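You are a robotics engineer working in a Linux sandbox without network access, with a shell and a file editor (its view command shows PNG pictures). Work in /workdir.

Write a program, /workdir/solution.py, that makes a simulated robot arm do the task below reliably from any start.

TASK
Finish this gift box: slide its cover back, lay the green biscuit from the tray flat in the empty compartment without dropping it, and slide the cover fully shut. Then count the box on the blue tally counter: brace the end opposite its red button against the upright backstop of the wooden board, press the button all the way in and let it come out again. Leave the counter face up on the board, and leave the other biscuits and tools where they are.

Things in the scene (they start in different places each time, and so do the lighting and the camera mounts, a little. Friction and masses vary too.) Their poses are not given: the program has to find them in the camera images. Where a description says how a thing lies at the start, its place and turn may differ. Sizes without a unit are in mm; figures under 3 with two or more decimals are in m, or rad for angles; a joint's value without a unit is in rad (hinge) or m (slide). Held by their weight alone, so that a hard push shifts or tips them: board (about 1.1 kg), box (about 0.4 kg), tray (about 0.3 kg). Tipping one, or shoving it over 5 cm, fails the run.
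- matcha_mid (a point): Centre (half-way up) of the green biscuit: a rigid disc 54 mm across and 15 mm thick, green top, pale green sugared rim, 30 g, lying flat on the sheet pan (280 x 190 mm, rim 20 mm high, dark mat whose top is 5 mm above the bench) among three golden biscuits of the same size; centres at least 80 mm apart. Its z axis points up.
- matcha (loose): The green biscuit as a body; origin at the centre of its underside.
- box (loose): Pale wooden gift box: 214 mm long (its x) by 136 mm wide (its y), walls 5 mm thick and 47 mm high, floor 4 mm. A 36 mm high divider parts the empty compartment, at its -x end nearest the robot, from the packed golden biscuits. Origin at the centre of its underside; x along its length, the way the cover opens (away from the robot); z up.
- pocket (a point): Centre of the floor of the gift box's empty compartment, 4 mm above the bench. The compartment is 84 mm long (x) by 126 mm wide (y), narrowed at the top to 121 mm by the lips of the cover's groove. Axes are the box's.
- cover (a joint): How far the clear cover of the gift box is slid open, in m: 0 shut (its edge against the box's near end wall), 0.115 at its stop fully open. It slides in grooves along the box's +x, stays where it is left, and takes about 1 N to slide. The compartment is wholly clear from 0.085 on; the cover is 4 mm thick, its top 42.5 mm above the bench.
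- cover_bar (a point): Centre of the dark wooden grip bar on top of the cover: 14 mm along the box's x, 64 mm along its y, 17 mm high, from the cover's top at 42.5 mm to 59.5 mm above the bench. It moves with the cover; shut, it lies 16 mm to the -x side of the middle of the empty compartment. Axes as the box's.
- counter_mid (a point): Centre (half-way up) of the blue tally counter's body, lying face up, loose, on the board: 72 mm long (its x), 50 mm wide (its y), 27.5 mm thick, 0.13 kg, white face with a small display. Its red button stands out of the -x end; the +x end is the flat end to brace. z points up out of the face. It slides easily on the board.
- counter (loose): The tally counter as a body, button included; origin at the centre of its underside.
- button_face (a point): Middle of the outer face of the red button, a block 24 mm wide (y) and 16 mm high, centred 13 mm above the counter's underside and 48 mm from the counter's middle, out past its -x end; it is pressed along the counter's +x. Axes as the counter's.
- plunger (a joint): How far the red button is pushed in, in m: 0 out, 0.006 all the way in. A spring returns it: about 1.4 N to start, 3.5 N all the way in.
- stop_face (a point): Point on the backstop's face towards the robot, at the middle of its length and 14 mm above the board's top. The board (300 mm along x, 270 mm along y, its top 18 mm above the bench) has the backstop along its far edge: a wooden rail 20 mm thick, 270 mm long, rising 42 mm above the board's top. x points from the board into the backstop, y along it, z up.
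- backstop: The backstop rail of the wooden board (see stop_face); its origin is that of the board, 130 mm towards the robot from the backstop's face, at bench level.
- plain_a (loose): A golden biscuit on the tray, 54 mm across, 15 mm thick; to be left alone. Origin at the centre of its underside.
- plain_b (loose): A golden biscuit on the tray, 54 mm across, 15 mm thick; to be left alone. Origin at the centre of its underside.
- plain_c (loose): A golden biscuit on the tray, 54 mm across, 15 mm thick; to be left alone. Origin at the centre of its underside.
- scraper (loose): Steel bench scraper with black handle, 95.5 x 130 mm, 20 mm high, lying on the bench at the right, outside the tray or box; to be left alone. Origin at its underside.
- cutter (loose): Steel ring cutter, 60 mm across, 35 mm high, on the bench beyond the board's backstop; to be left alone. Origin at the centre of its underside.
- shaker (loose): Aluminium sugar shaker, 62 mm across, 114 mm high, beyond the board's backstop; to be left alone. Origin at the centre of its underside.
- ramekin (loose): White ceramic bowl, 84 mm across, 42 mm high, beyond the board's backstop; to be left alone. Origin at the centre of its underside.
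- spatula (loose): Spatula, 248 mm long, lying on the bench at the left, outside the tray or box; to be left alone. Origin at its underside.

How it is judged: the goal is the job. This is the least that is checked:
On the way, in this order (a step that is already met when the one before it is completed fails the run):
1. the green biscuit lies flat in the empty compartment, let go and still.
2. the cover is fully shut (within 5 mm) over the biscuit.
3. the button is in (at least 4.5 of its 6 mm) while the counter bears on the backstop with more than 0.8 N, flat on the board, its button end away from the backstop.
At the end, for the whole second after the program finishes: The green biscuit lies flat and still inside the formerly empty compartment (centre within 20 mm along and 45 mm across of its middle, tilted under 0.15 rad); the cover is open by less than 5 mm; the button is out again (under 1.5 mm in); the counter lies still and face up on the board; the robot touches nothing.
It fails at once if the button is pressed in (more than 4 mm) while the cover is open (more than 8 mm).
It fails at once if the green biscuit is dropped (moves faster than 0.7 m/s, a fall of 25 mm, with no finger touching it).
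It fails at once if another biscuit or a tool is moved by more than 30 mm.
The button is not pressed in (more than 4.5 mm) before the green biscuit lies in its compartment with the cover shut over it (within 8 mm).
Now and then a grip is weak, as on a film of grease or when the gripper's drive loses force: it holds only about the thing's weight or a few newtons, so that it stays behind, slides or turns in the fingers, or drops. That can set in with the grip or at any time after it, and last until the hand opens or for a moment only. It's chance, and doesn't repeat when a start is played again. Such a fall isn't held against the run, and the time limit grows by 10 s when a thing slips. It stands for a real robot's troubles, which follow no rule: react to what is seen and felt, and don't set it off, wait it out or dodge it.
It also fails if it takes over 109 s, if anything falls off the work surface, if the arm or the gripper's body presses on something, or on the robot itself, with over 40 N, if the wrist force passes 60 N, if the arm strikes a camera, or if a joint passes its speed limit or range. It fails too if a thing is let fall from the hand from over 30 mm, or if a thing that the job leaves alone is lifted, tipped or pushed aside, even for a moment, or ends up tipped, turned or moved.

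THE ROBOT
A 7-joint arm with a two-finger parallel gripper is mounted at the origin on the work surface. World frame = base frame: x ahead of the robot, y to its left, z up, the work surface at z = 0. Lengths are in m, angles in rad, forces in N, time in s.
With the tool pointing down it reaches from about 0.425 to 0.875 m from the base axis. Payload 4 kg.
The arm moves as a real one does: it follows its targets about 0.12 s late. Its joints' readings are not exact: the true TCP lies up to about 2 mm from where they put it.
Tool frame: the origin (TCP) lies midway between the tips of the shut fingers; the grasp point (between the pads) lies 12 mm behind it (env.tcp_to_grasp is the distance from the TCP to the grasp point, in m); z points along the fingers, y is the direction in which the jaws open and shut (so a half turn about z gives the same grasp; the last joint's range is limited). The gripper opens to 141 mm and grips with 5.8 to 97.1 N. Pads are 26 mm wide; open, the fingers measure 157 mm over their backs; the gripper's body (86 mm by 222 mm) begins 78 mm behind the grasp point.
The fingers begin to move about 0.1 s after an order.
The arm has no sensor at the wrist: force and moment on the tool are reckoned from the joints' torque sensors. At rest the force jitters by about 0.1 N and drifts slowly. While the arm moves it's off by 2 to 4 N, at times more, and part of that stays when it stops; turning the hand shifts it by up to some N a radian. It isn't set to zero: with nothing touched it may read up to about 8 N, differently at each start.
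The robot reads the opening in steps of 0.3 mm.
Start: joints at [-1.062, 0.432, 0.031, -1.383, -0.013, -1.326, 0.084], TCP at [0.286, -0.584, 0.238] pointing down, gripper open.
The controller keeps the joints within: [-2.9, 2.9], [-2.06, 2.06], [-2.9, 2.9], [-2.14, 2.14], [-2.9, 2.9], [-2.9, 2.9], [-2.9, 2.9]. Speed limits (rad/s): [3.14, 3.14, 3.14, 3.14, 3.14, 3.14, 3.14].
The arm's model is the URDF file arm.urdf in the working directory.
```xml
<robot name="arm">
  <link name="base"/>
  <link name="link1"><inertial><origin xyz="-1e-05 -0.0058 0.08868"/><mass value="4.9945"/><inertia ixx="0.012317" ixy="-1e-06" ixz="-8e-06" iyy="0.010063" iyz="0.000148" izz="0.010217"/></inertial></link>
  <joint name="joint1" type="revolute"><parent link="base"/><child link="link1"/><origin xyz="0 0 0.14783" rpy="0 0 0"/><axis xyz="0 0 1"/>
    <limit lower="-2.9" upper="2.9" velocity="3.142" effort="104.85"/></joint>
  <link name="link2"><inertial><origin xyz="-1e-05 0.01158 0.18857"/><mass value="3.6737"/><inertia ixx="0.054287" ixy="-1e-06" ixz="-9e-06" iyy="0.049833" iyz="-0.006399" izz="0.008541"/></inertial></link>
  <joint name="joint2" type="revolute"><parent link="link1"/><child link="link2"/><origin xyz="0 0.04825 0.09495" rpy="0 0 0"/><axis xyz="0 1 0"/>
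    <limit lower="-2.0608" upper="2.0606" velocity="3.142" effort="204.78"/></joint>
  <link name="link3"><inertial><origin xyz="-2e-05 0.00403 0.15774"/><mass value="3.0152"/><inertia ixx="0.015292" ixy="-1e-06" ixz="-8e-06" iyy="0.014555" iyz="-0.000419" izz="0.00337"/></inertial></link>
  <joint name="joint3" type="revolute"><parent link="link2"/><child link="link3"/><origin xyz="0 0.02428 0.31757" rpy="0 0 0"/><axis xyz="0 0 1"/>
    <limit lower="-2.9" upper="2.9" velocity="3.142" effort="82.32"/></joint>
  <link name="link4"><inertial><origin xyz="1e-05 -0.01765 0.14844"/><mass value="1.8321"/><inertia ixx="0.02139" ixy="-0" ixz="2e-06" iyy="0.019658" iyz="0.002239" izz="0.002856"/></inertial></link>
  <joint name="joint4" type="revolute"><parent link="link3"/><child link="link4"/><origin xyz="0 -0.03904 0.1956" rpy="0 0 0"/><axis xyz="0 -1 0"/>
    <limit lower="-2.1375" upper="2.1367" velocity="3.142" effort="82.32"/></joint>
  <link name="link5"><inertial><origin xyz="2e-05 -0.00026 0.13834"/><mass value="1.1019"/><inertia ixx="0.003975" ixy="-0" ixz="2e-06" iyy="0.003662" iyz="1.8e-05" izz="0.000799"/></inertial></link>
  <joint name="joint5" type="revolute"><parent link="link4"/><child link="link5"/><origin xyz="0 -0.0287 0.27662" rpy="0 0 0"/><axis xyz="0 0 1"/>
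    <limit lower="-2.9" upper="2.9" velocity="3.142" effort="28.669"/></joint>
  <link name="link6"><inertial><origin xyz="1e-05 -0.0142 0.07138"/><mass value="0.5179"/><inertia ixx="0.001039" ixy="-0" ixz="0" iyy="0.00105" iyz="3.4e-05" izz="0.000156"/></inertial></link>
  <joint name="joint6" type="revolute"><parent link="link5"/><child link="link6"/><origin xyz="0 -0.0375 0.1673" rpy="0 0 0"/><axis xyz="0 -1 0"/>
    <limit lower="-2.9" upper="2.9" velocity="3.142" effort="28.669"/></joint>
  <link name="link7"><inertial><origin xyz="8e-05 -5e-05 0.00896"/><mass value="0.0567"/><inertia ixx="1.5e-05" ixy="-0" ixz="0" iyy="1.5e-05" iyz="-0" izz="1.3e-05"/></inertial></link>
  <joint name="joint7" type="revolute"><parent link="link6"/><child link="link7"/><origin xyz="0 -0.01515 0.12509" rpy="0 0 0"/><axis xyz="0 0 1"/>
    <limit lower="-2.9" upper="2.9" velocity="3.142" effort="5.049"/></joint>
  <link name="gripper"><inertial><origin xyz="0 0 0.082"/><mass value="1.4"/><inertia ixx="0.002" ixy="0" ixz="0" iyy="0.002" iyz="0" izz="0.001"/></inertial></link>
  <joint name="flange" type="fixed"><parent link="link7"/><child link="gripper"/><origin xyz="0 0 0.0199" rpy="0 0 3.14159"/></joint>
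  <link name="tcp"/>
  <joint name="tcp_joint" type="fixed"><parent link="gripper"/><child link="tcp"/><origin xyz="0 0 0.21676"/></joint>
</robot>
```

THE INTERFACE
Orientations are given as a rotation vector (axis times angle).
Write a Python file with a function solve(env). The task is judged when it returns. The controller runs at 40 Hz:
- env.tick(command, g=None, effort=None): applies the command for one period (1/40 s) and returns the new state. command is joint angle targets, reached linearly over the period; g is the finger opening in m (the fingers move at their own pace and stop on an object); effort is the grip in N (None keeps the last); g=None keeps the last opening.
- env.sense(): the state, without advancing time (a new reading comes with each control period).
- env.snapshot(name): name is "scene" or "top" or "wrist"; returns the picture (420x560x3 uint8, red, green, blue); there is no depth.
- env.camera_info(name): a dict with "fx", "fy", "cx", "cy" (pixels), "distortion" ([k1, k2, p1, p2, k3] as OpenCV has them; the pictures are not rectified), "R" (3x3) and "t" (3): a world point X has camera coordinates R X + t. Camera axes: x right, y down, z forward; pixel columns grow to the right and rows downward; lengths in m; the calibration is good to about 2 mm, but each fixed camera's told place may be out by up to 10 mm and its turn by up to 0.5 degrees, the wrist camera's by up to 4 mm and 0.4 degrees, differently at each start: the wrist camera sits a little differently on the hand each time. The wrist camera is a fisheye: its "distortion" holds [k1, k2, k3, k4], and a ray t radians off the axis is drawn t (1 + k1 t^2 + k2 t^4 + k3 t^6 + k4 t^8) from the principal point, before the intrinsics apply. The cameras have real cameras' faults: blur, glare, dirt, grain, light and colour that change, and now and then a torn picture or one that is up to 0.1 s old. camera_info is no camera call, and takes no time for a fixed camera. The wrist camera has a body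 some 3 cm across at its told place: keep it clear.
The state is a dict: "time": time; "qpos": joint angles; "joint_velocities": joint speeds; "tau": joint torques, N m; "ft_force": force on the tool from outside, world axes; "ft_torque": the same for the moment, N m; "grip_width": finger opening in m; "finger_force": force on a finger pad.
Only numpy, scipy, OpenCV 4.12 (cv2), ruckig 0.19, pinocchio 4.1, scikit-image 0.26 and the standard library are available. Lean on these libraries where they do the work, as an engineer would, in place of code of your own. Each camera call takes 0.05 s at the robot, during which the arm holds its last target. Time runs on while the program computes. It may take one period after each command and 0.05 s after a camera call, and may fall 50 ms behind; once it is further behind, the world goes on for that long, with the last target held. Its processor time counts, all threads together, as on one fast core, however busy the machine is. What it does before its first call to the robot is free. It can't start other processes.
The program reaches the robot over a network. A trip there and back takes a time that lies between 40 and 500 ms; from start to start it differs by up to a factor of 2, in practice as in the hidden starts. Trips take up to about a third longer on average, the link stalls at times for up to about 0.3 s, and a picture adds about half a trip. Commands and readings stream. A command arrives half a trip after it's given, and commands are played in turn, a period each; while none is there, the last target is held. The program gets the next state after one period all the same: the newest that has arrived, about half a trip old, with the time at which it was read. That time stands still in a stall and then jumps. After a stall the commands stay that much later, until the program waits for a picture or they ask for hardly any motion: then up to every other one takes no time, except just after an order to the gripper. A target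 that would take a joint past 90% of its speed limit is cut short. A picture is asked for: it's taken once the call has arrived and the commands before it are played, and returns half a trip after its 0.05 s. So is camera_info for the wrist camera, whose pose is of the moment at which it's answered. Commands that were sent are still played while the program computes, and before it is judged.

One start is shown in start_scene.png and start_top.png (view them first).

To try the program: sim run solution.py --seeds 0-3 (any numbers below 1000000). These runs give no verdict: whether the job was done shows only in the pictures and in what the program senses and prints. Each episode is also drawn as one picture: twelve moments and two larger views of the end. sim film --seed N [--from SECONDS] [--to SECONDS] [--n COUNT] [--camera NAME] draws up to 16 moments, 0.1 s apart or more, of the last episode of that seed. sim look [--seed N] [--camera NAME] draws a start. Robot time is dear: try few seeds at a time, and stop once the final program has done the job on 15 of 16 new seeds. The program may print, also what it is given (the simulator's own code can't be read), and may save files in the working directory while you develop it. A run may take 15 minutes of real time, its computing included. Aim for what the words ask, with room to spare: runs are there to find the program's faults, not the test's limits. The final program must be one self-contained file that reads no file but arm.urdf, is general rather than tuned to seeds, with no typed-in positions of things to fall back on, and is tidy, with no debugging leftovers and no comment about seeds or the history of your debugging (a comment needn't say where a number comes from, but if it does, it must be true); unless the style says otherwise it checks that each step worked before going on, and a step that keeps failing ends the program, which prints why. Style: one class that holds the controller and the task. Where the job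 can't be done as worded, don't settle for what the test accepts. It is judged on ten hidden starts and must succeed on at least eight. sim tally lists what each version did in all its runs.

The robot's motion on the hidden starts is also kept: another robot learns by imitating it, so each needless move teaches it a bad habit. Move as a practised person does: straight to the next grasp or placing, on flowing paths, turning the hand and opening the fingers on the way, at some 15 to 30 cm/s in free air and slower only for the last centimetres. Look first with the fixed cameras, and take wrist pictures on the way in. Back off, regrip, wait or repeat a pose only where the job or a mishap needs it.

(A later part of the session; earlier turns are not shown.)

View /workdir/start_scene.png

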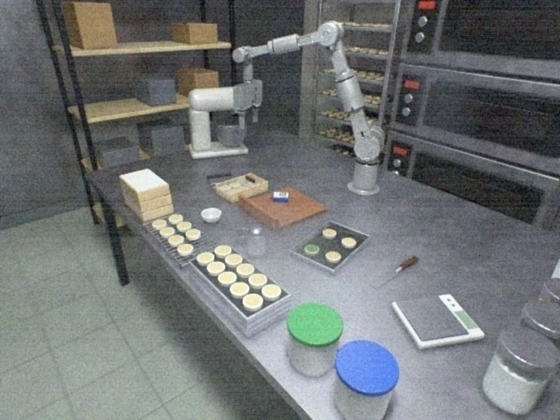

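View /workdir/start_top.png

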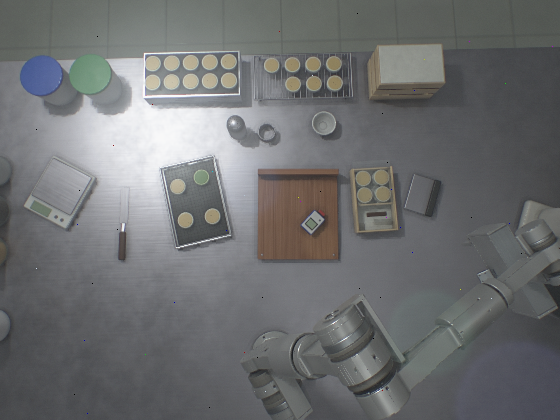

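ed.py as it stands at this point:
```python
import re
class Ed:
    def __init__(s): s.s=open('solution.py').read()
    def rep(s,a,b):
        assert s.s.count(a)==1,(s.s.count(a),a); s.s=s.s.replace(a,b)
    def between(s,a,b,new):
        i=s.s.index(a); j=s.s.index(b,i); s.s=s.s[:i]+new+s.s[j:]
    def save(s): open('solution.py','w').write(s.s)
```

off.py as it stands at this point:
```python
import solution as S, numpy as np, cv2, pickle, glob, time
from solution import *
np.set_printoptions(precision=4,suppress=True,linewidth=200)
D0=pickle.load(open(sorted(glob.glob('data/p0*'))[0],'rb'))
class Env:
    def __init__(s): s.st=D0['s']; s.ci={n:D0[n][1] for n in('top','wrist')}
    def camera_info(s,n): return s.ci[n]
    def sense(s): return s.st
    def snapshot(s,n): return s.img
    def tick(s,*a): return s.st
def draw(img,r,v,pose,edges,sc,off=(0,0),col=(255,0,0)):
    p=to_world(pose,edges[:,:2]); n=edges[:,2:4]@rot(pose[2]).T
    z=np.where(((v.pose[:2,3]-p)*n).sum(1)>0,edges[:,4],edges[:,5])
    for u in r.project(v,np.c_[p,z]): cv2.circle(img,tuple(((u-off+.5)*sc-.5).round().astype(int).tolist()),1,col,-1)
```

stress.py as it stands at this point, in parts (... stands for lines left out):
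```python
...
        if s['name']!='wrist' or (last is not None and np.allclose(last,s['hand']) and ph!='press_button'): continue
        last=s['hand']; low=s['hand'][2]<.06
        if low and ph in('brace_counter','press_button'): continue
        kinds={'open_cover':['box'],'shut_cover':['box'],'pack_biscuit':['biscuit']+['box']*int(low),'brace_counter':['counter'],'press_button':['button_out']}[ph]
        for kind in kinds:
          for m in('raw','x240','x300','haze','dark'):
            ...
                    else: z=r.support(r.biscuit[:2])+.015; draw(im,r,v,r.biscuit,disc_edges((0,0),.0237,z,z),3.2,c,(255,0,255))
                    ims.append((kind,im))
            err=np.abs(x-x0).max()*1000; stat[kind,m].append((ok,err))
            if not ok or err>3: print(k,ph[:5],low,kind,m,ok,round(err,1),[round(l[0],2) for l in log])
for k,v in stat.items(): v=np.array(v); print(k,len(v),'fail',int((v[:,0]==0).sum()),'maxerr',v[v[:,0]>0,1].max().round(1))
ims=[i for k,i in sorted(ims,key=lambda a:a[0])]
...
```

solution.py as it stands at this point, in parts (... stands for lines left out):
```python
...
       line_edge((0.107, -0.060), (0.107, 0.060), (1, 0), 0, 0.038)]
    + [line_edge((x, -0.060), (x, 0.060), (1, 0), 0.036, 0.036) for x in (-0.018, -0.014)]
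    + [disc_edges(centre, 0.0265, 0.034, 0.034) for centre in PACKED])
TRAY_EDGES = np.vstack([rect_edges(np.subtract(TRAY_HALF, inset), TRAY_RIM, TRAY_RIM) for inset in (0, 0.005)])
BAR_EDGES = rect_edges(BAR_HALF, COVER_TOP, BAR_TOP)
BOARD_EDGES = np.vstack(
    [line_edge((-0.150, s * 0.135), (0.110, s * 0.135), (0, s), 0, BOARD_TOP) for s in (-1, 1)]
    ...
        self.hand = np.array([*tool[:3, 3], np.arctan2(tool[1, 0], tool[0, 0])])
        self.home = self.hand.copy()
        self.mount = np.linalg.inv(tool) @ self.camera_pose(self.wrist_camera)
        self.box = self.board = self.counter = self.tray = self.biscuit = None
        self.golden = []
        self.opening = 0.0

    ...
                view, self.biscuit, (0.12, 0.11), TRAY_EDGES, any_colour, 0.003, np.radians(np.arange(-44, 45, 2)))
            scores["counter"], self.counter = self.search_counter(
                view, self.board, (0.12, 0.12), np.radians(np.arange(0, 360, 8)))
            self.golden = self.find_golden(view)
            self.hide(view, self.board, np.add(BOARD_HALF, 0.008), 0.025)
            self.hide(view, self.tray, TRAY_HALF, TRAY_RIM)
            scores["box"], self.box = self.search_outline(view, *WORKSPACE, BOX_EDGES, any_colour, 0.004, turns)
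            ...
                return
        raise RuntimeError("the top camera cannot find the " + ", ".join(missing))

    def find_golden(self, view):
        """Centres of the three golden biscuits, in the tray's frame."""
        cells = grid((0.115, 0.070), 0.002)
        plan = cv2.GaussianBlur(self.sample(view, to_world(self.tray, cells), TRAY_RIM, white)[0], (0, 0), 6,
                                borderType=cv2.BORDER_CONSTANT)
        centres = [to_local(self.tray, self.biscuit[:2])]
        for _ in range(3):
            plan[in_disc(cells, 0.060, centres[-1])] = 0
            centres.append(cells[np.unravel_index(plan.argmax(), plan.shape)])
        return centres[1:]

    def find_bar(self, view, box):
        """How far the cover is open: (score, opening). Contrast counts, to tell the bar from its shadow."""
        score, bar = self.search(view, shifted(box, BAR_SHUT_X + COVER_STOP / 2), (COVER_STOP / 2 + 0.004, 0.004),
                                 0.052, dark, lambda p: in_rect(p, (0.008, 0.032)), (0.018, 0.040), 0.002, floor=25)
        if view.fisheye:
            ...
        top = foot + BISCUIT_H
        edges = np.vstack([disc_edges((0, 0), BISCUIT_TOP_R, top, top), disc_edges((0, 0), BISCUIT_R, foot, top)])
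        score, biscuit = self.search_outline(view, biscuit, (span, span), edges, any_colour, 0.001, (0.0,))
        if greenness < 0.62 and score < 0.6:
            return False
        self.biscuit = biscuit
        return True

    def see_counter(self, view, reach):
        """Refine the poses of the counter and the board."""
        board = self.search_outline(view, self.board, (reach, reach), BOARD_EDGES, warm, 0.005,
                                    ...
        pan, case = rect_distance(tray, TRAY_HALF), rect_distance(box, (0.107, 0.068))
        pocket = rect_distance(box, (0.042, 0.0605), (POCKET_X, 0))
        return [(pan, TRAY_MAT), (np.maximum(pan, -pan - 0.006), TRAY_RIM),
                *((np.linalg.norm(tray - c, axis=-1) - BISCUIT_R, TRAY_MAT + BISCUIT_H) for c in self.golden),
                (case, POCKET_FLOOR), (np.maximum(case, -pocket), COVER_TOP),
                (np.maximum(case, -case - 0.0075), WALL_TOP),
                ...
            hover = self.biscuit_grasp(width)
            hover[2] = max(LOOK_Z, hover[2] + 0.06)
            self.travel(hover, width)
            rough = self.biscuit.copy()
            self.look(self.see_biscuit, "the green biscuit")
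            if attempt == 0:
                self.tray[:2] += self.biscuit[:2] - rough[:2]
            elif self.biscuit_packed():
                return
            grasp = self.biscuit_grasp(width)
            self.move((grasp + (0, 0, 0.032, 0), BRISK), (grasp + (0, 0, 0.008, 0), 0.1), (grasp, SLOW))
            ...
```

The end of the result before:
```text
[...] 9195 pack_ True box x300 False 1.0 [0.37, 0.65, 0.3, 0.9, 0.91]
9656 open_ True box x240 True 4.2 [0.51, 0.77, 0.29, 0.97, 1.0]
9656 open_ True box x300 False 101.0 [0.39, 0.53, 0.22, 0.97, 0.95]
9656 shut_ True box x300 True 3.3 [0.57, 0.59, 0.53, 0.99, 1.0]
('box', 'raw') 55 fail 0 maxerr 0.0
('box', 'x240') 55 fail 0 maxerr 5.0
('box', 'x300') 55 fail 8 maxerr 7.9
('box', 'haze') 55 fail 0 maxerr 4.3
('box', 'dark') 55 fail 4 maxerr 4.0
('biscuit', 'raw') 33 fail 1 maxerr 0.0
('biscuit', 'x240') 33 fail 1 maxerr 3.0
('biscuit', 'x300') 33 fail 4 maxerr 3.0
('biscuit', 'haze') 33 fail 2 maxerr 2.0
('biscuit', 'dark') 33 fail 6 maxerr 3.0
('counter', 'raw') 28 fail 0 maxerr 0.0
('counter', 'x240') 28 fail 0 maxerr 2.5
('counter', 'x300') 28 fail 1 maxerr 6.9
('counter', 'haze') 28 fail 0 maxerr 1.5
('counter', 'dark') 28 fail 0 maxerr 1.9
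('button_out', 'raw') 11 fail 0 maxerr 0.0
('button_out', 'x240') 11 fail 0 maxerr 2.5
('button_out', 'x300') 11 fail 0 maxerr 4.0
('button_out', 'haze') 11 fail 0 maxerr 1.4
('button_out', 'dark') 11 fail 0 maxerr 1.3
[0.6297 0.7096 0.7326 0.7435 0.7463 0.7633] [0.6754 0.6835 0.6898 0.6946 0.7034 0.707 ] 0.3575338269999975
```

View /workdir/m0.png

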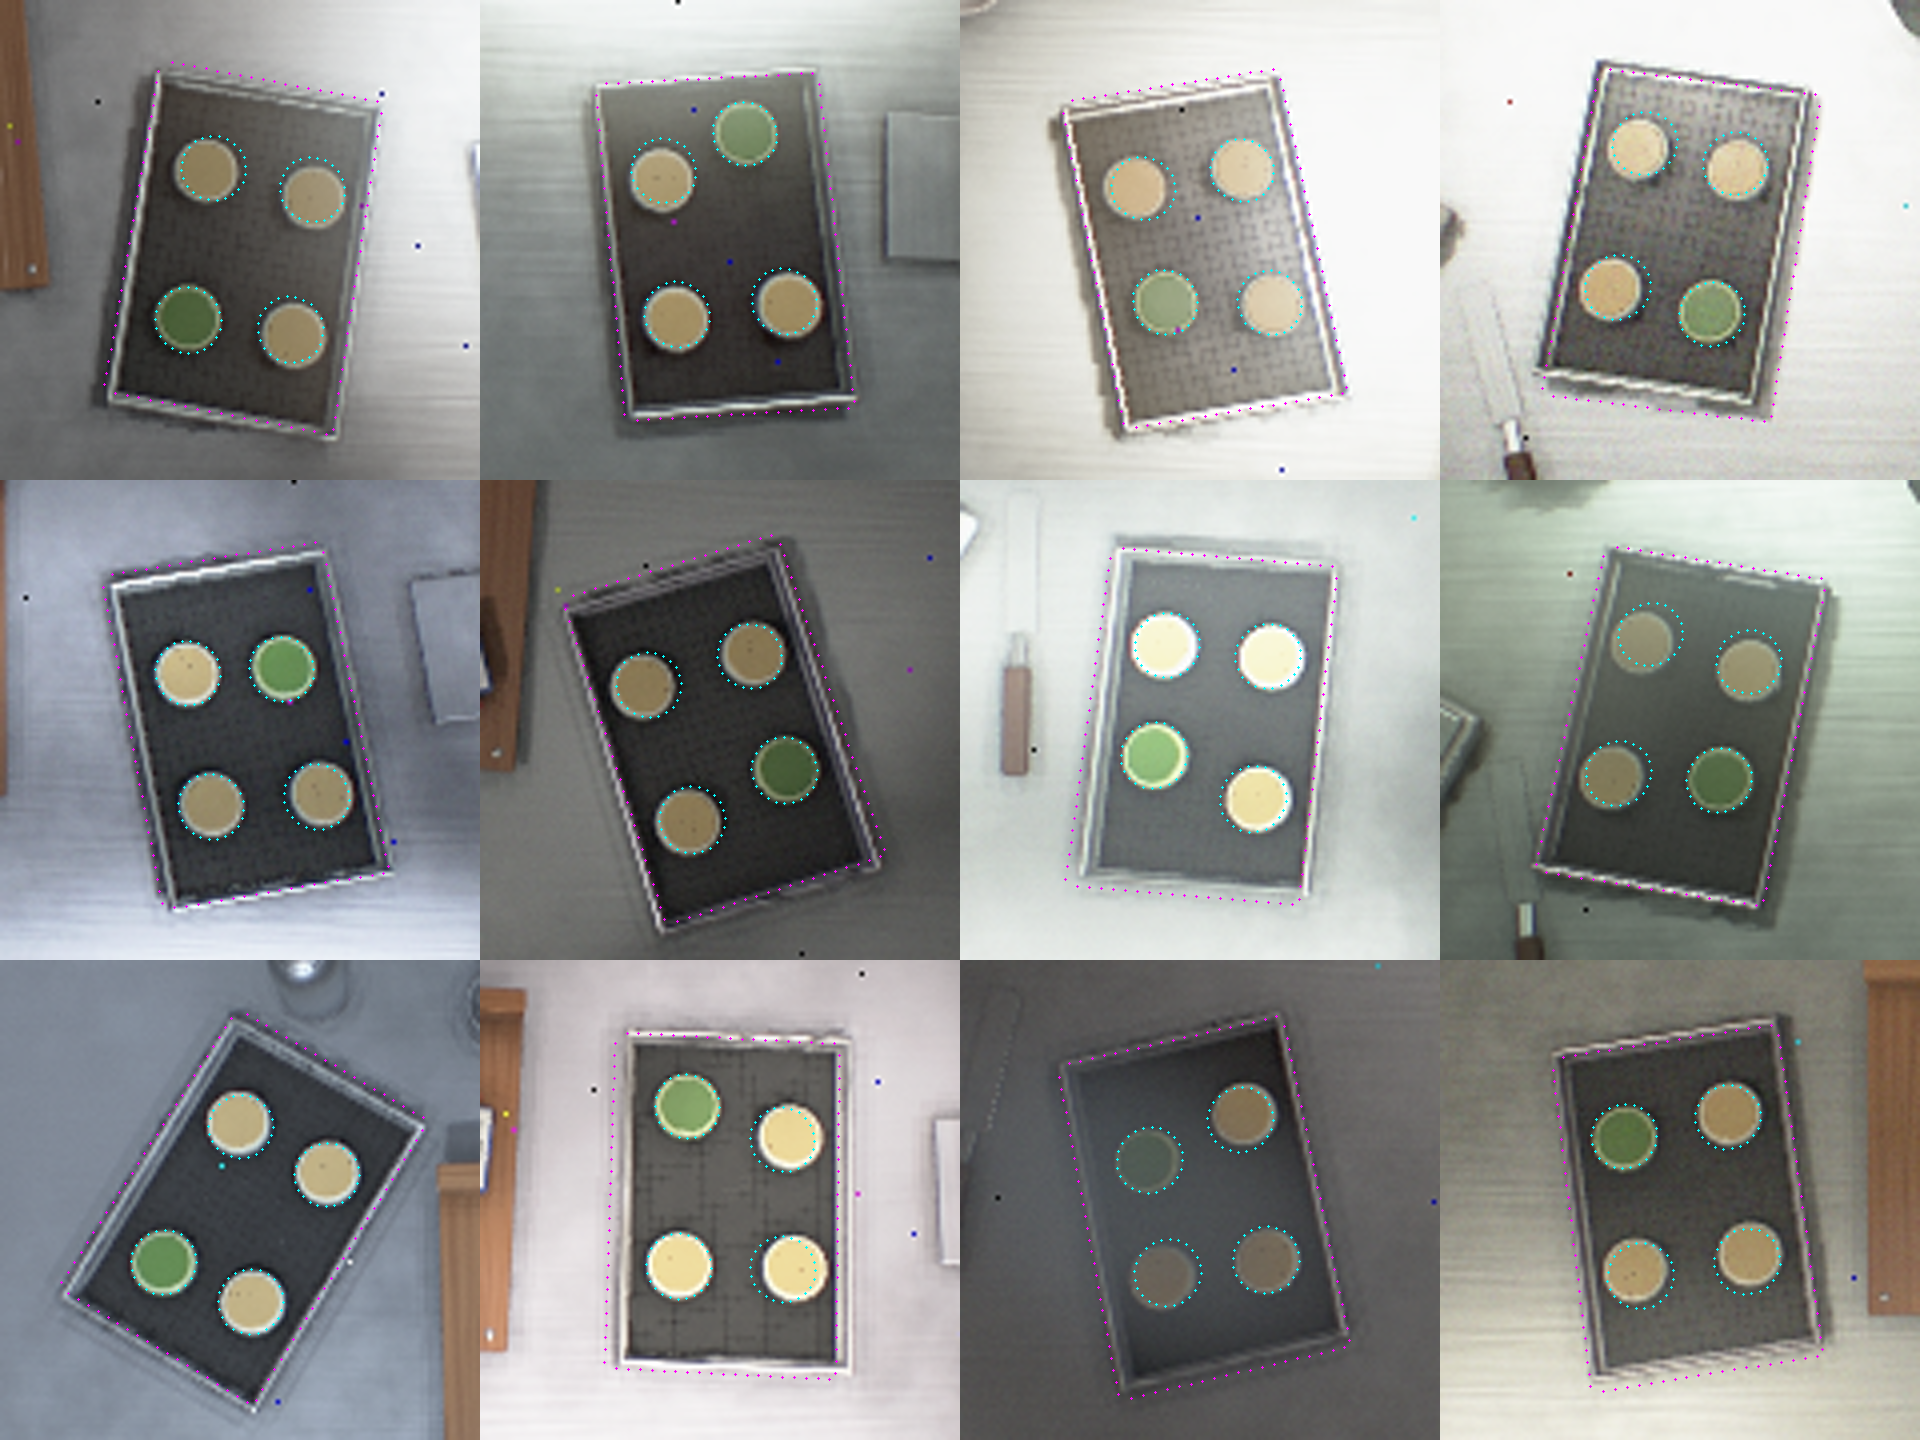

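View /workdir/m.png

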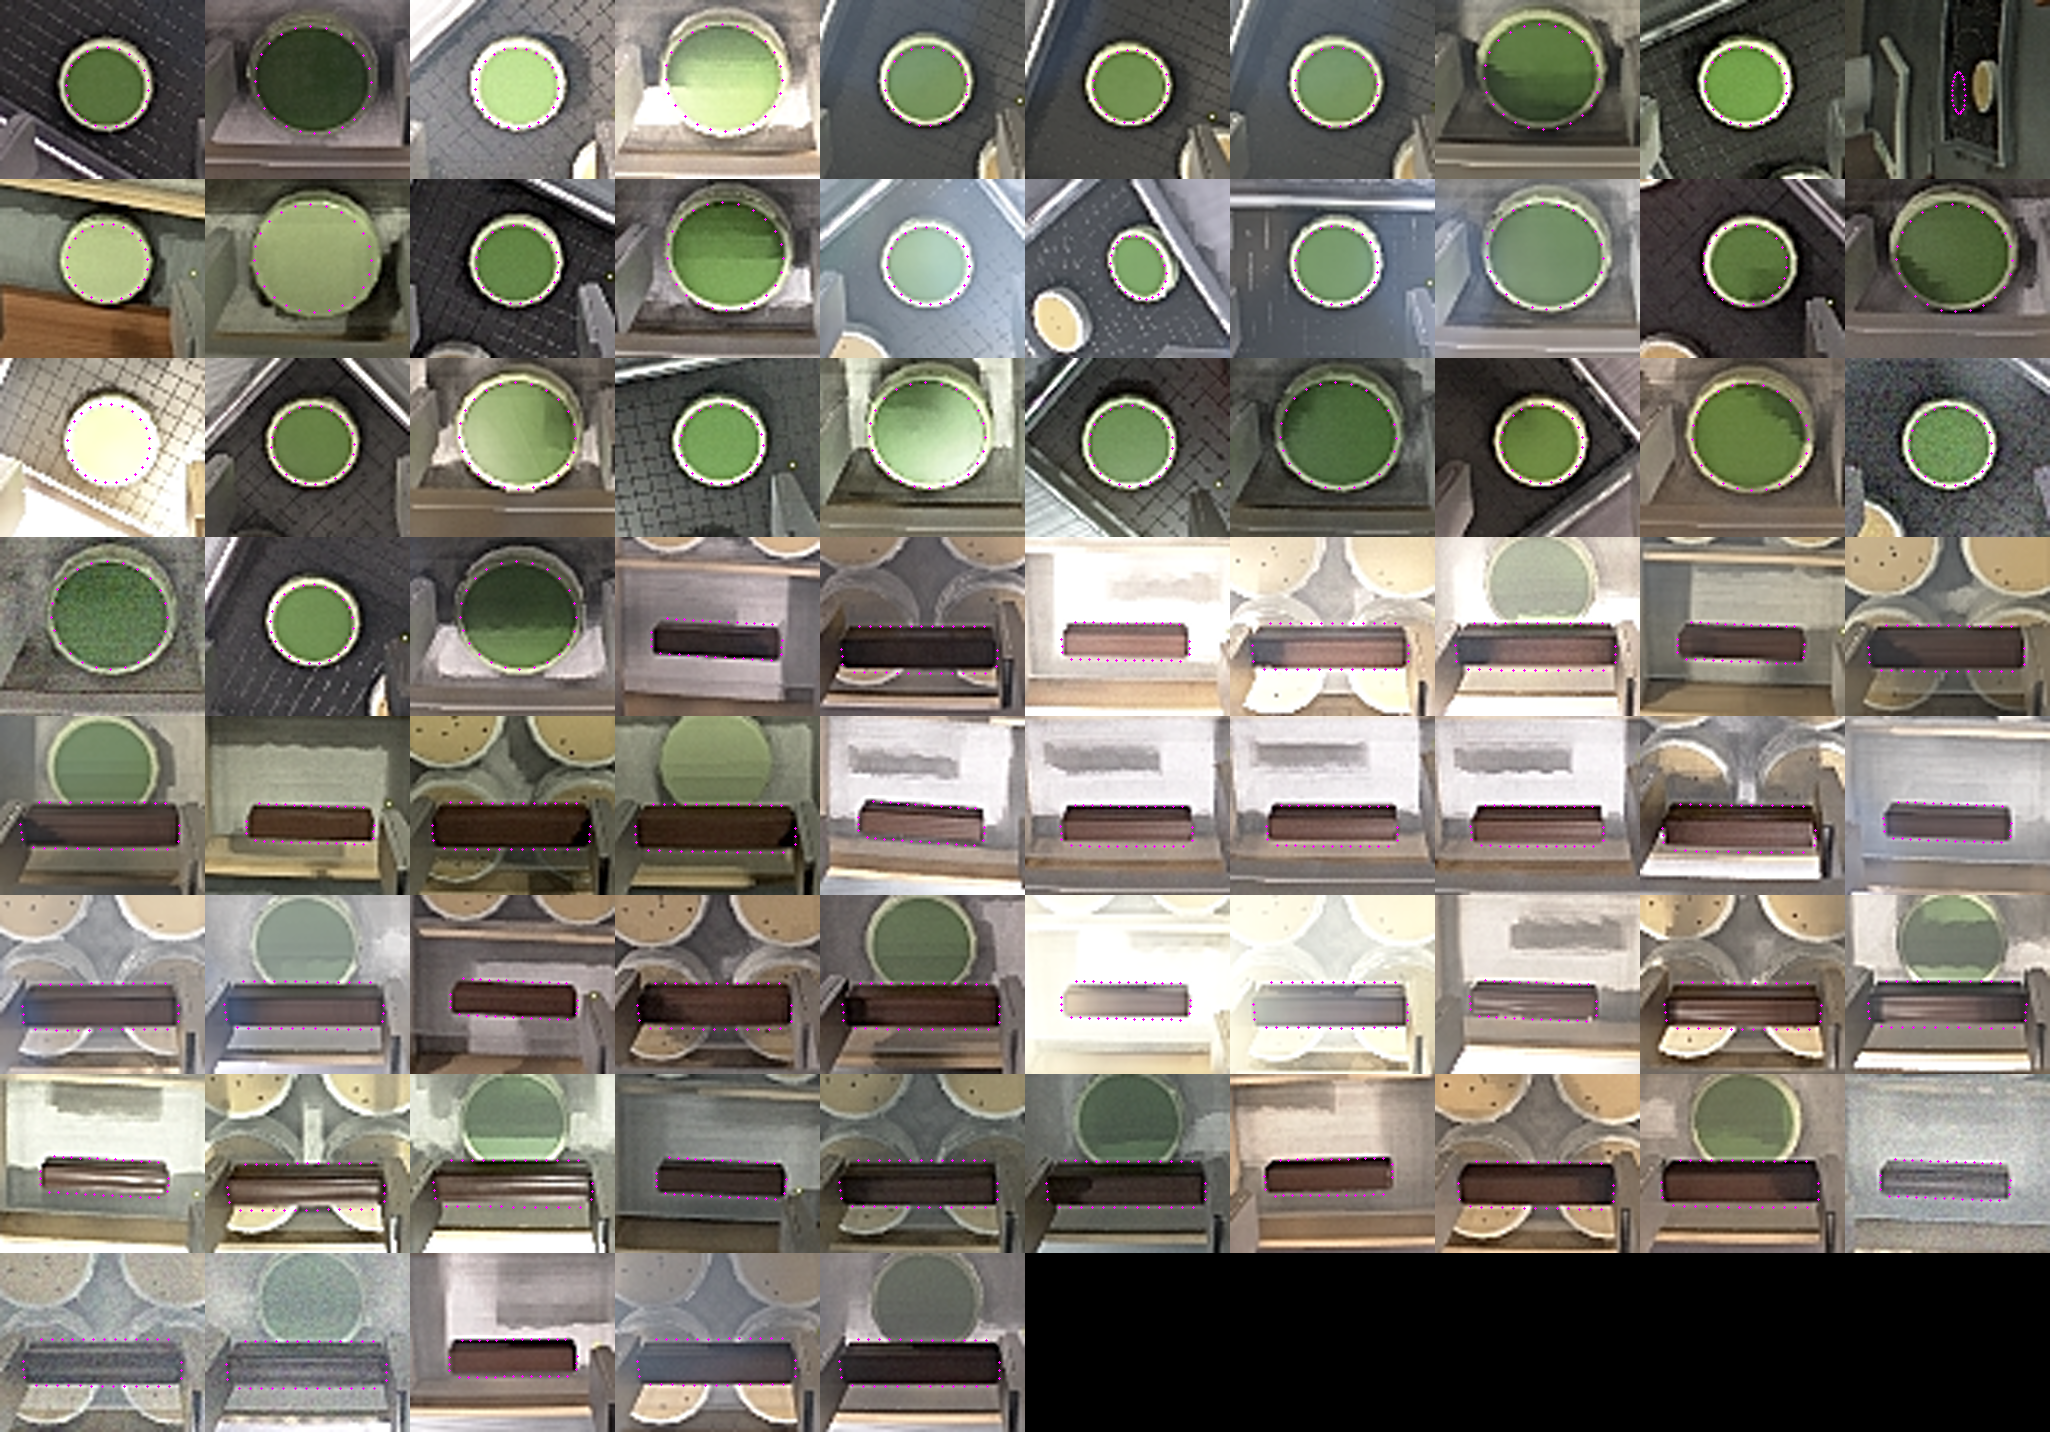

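```bash
cd /workdir; python - <<'E'
from ed import Ed
e=Ed()
e.between("TRAY_EDGES = ","BAR_EDGES = ",'''TRAY_EDGES = np.vstack([rect_edges(TRAY_HALF, TRAY_RIM, TRAY_RIM),
                        rect_edges(np.subtract(TRAY_HALF, 0.005), TRAY_RIM, TRAY_RIM, sign=-1)])
''')
e.between("    def find_golden(","    def find_bar(",'''    def find_golden(self, view):
        """Centres of the three golden biscuits: the brightest discs on the tray besides the green one."""
        cells = grid((0.132, 0.087), 0.002)
        plan = self.sample(view, to_world(self.tray, cells), TRAY_RIM, white)[0]
        disc = biscuit_pattern(grid((0.03, 0.03), 0.002)).astype(np.float32)
        plan = cv2.filter2D(plan, -1, disc - disc.mean(), borderType=cv2.BORDER_REPLICATE)
        plan[~in_rect(cells, (0.112, 0.066))] = -np.inf
        centres = [to_local(self.tray, self.biscuit[:2])]
        for _ in range(3):
            plan[in_disc(cells, 0.060, centres[-1])] = -np.inf
            centres.append(cells[np.unravel_index(plan.argmax(), plan.shape)])
        return to_world(self.tray, centres[1:])

''')
e.rep("np.linalg.norm(tray - c, axis=-1)","np.linalg.norm(xy - c, axis=-1)")
e.rep("            self.golden = self.find_golden(view)\n","            self.tray = self.fit(view, self.tray, TRAY_EDGES, white, (0.009, 0.005))[1]\n            self.golden = self.find_golden(view)\n")
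e.rep("    def see_counter(",'''    def see_tray(self, view, reach):
        """Refine the positions of the green biscuit, its neighbours and the tray's rim."""
        rough = self.biscuit[:2].copy()
        if not self.see_biscuit(view, reach):
            return False
        self.golden += self.biscuit[:2] - rough
        self.tray[:2] += self.biscuit[:2] - rough
        share, tray = self.fit(view, self.tray, TRAY_EDGES, white, (0.008, 0.004, 0.003))
        if share > 0.4:
            self.tray = tray
        return True

    def see_counter(''')
e.rep("""            rough = self.biscuit.copy()
            self.look(self.see_biscuit, "the green biscuit")
            if attempt == 0:
                self.tray[:2] += self.biscuit[:2] - rough[:2]
            elif self.biscuit_packed():
""","""            self.look(self.see_biscuit if attempt else self.see_tray, "the green biscuit")
            if self.biscuit_packed():
""")
e.rep("self.box = self.board = self.counter = self.tray = self.biscuit = None\n        self.golden = []","self.box = self.board = self.counter = self.tray = self.biscuit = self.golden = None")
e.rep("greenness < 0.62 and score < 0.6","greenness < 0.62 and score < 0.5")
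e.save()
E
cat > t7.py <<'E'
from off import *
e=Env(); r=GiftBoxRobot(e); ims=[]; log=[]
f=r.fit
def g(*a,**k):
    o=f(*a,**k); log.append(round(o[0],2)); return o
r.fit=g
for p in sorted(glob.glob('data/r_*')):
    D=pickle.load(open(p,'rb')); r.top_camera=D['top']; e.img=D['shots'][0]['img']; r.survey()
    s=[s for s in D['shots'] if s['phase']=='pack_biscuit']
    if not s: continue
    s=s[0]; r.mount=s['mount']; e.img=s['img']; e.st=s['st']; v=r.wrist_view(0); t0=to_local(r.tray,r.biscuit[:2]); r.see_tray(v,.03); print(p,log[-2:],to_local(r.tray,r.biscuit[:2])-t0)
    im=cv2.resize(e.img[130:260,200:350],None,fx=3.3,fy=3.3,interpolation=cv2.INTER_CUBIC); o=(200,130)
    draw(im,r,v,r.tray,TRAY_EDGES,3.3,o,(255,0,255))
    for c in r.golden: draw(im,r,v,np.r_[c,0],disc_edges((0,0),.027,.02,.02),3.3,o,(0,255,255))
    gp=r.biscuit_grasp(.069)
    for sd in(-1,1): draw(im,r,v,shifted(gp[PLAN],0,sd*.0385),rect_edges((.013,.004),.02,.02),3.3,o,(255,0,0))
    ims.append(im)
while len(ims)%4: ims.append(ims[0]*0)
cv2.imwrite('m0.png',np.vstack([np.hstack(ims[i:i+4]) for i in range(0,len(ims),4)])[...,::-1])
E
python t7.py; sed -i 's/ok,round(err,1),/ok,((x-x0)*1000).round(1),/' stress.py; python stress.py | grep -e 'box x240' -e 'shut_ True box'
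```

View /workdir/m0.png

```text
data/r_0571.pkl [0.35, 0.52] [-0.0023  0.0027]
data/r_0976.pkl [0.46, 0.45] [0.0054 0.0004]
data/r_1169.pkl [0.33, 0.39] [0. 0.]
data/r_1569.pkl [0.45, 0.58] [-0.0025 -0.0023]
data/r_1840.pkl [0.38, 0.84] [0.0018 0.0017]
data/r_2543.pkl [0.35, 0.72] [-0.0023  0.0006]
data/r_2654.pkl [0.47, 0.5] [-0.0005 -0.0008]
data/r_3767.pkl [0.47, 0.63] [ 0.0006 -0.0044]
data/r_4036.pkl [0.34, 0.75] [-0.0045 -0.001 ]
data/r_6250.pkl [0.33, 0.73] [-0.001  -0.0042]
data/r_6800.pkl [0.48, 0.65] [-0.0036 -0.0014]
data/r_8374.pkl [0.42, 0.51] [-0.0063  0.0022]
data/r_9195.pkl [0.31, 0.73] [-0.0041  0.005 ]
data/r_9656.pkl [0.35, 0.55] [-0.0045 -0.0008]
0571 open_ False box x240 True [ 2.6  2.  -4.4] [0.76, 0.79, 0.69, 0.95, 0.81]
0571 open_ True box x240 True [ 2.7  0.8 -3.8] [0.7, 0.73, 0.34, 0.77, 1.0]
0571 pack_ True box x240 True [-1.3  5.   1.6] [0.7, 0.84, 0.54, 0.71, 0.91]
0976 open_ True box x240 True [-0.3 -1.4 -3.4] [0.56, 0.72, 0.37, 0.97, 1.0]
1569 open_ False box x240 True [-1.2  4.   2. ] [0.72, 0.57, 0.49, 0.79, 0.79]
1569 shut_ True box x240 True [-4.5  0.5  4.6] [0.71, 0.79, 0.52, 0.96, 0.91]
1569 shut_ True box x300 True [-1.   4.8 -2.7] [0.63, 0.79, 0.45, 0.98, 1.0]
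2543 shut_ True box x300 True [ 3.9 -2.4 -7.5] [0.41, 0.54, 0.22, 0.99, 1.0]
2654 open_ False box x240 True [-4.3 -0.7  3.3] [0.74, 0.74, 0.6, 0.98, 0.52]
2654 shut_ True box x300 True [-2.4 -3.  -0.3] [0.61, 0.69, 0.48, 0.98, 1.0]
4036 open_ False box x240 True [ 3.5 -3.9 -2.8] [0.73, 0.65, 0.24, 0.61, 0.94]
6250 open_ False box x240 True [ 2.2 -0.4 -3.5] [0.69, 0.72, 0.37, 0.68, 0.75]
6250 shut_ True box x300 True [ 0.3 -0.1 -7.2] [0.55, 0.62, 0.5, 0.71, 0.67]
6250 shut_ True box haze True [-0.  -0.  -4.3] [0.8, 0.8, 0.21, 0.58, 0.5]
9656 open_ True box x240 True [ 0.4 -1.9 -4.2] [0.51, 0.77, 0.29, 0.97, 1.0]
9656 shut_ True box x300 True [-0.6 -2.4 -3.3] [0.57, 0.59, 0.53, 0.99, 1.0]
```

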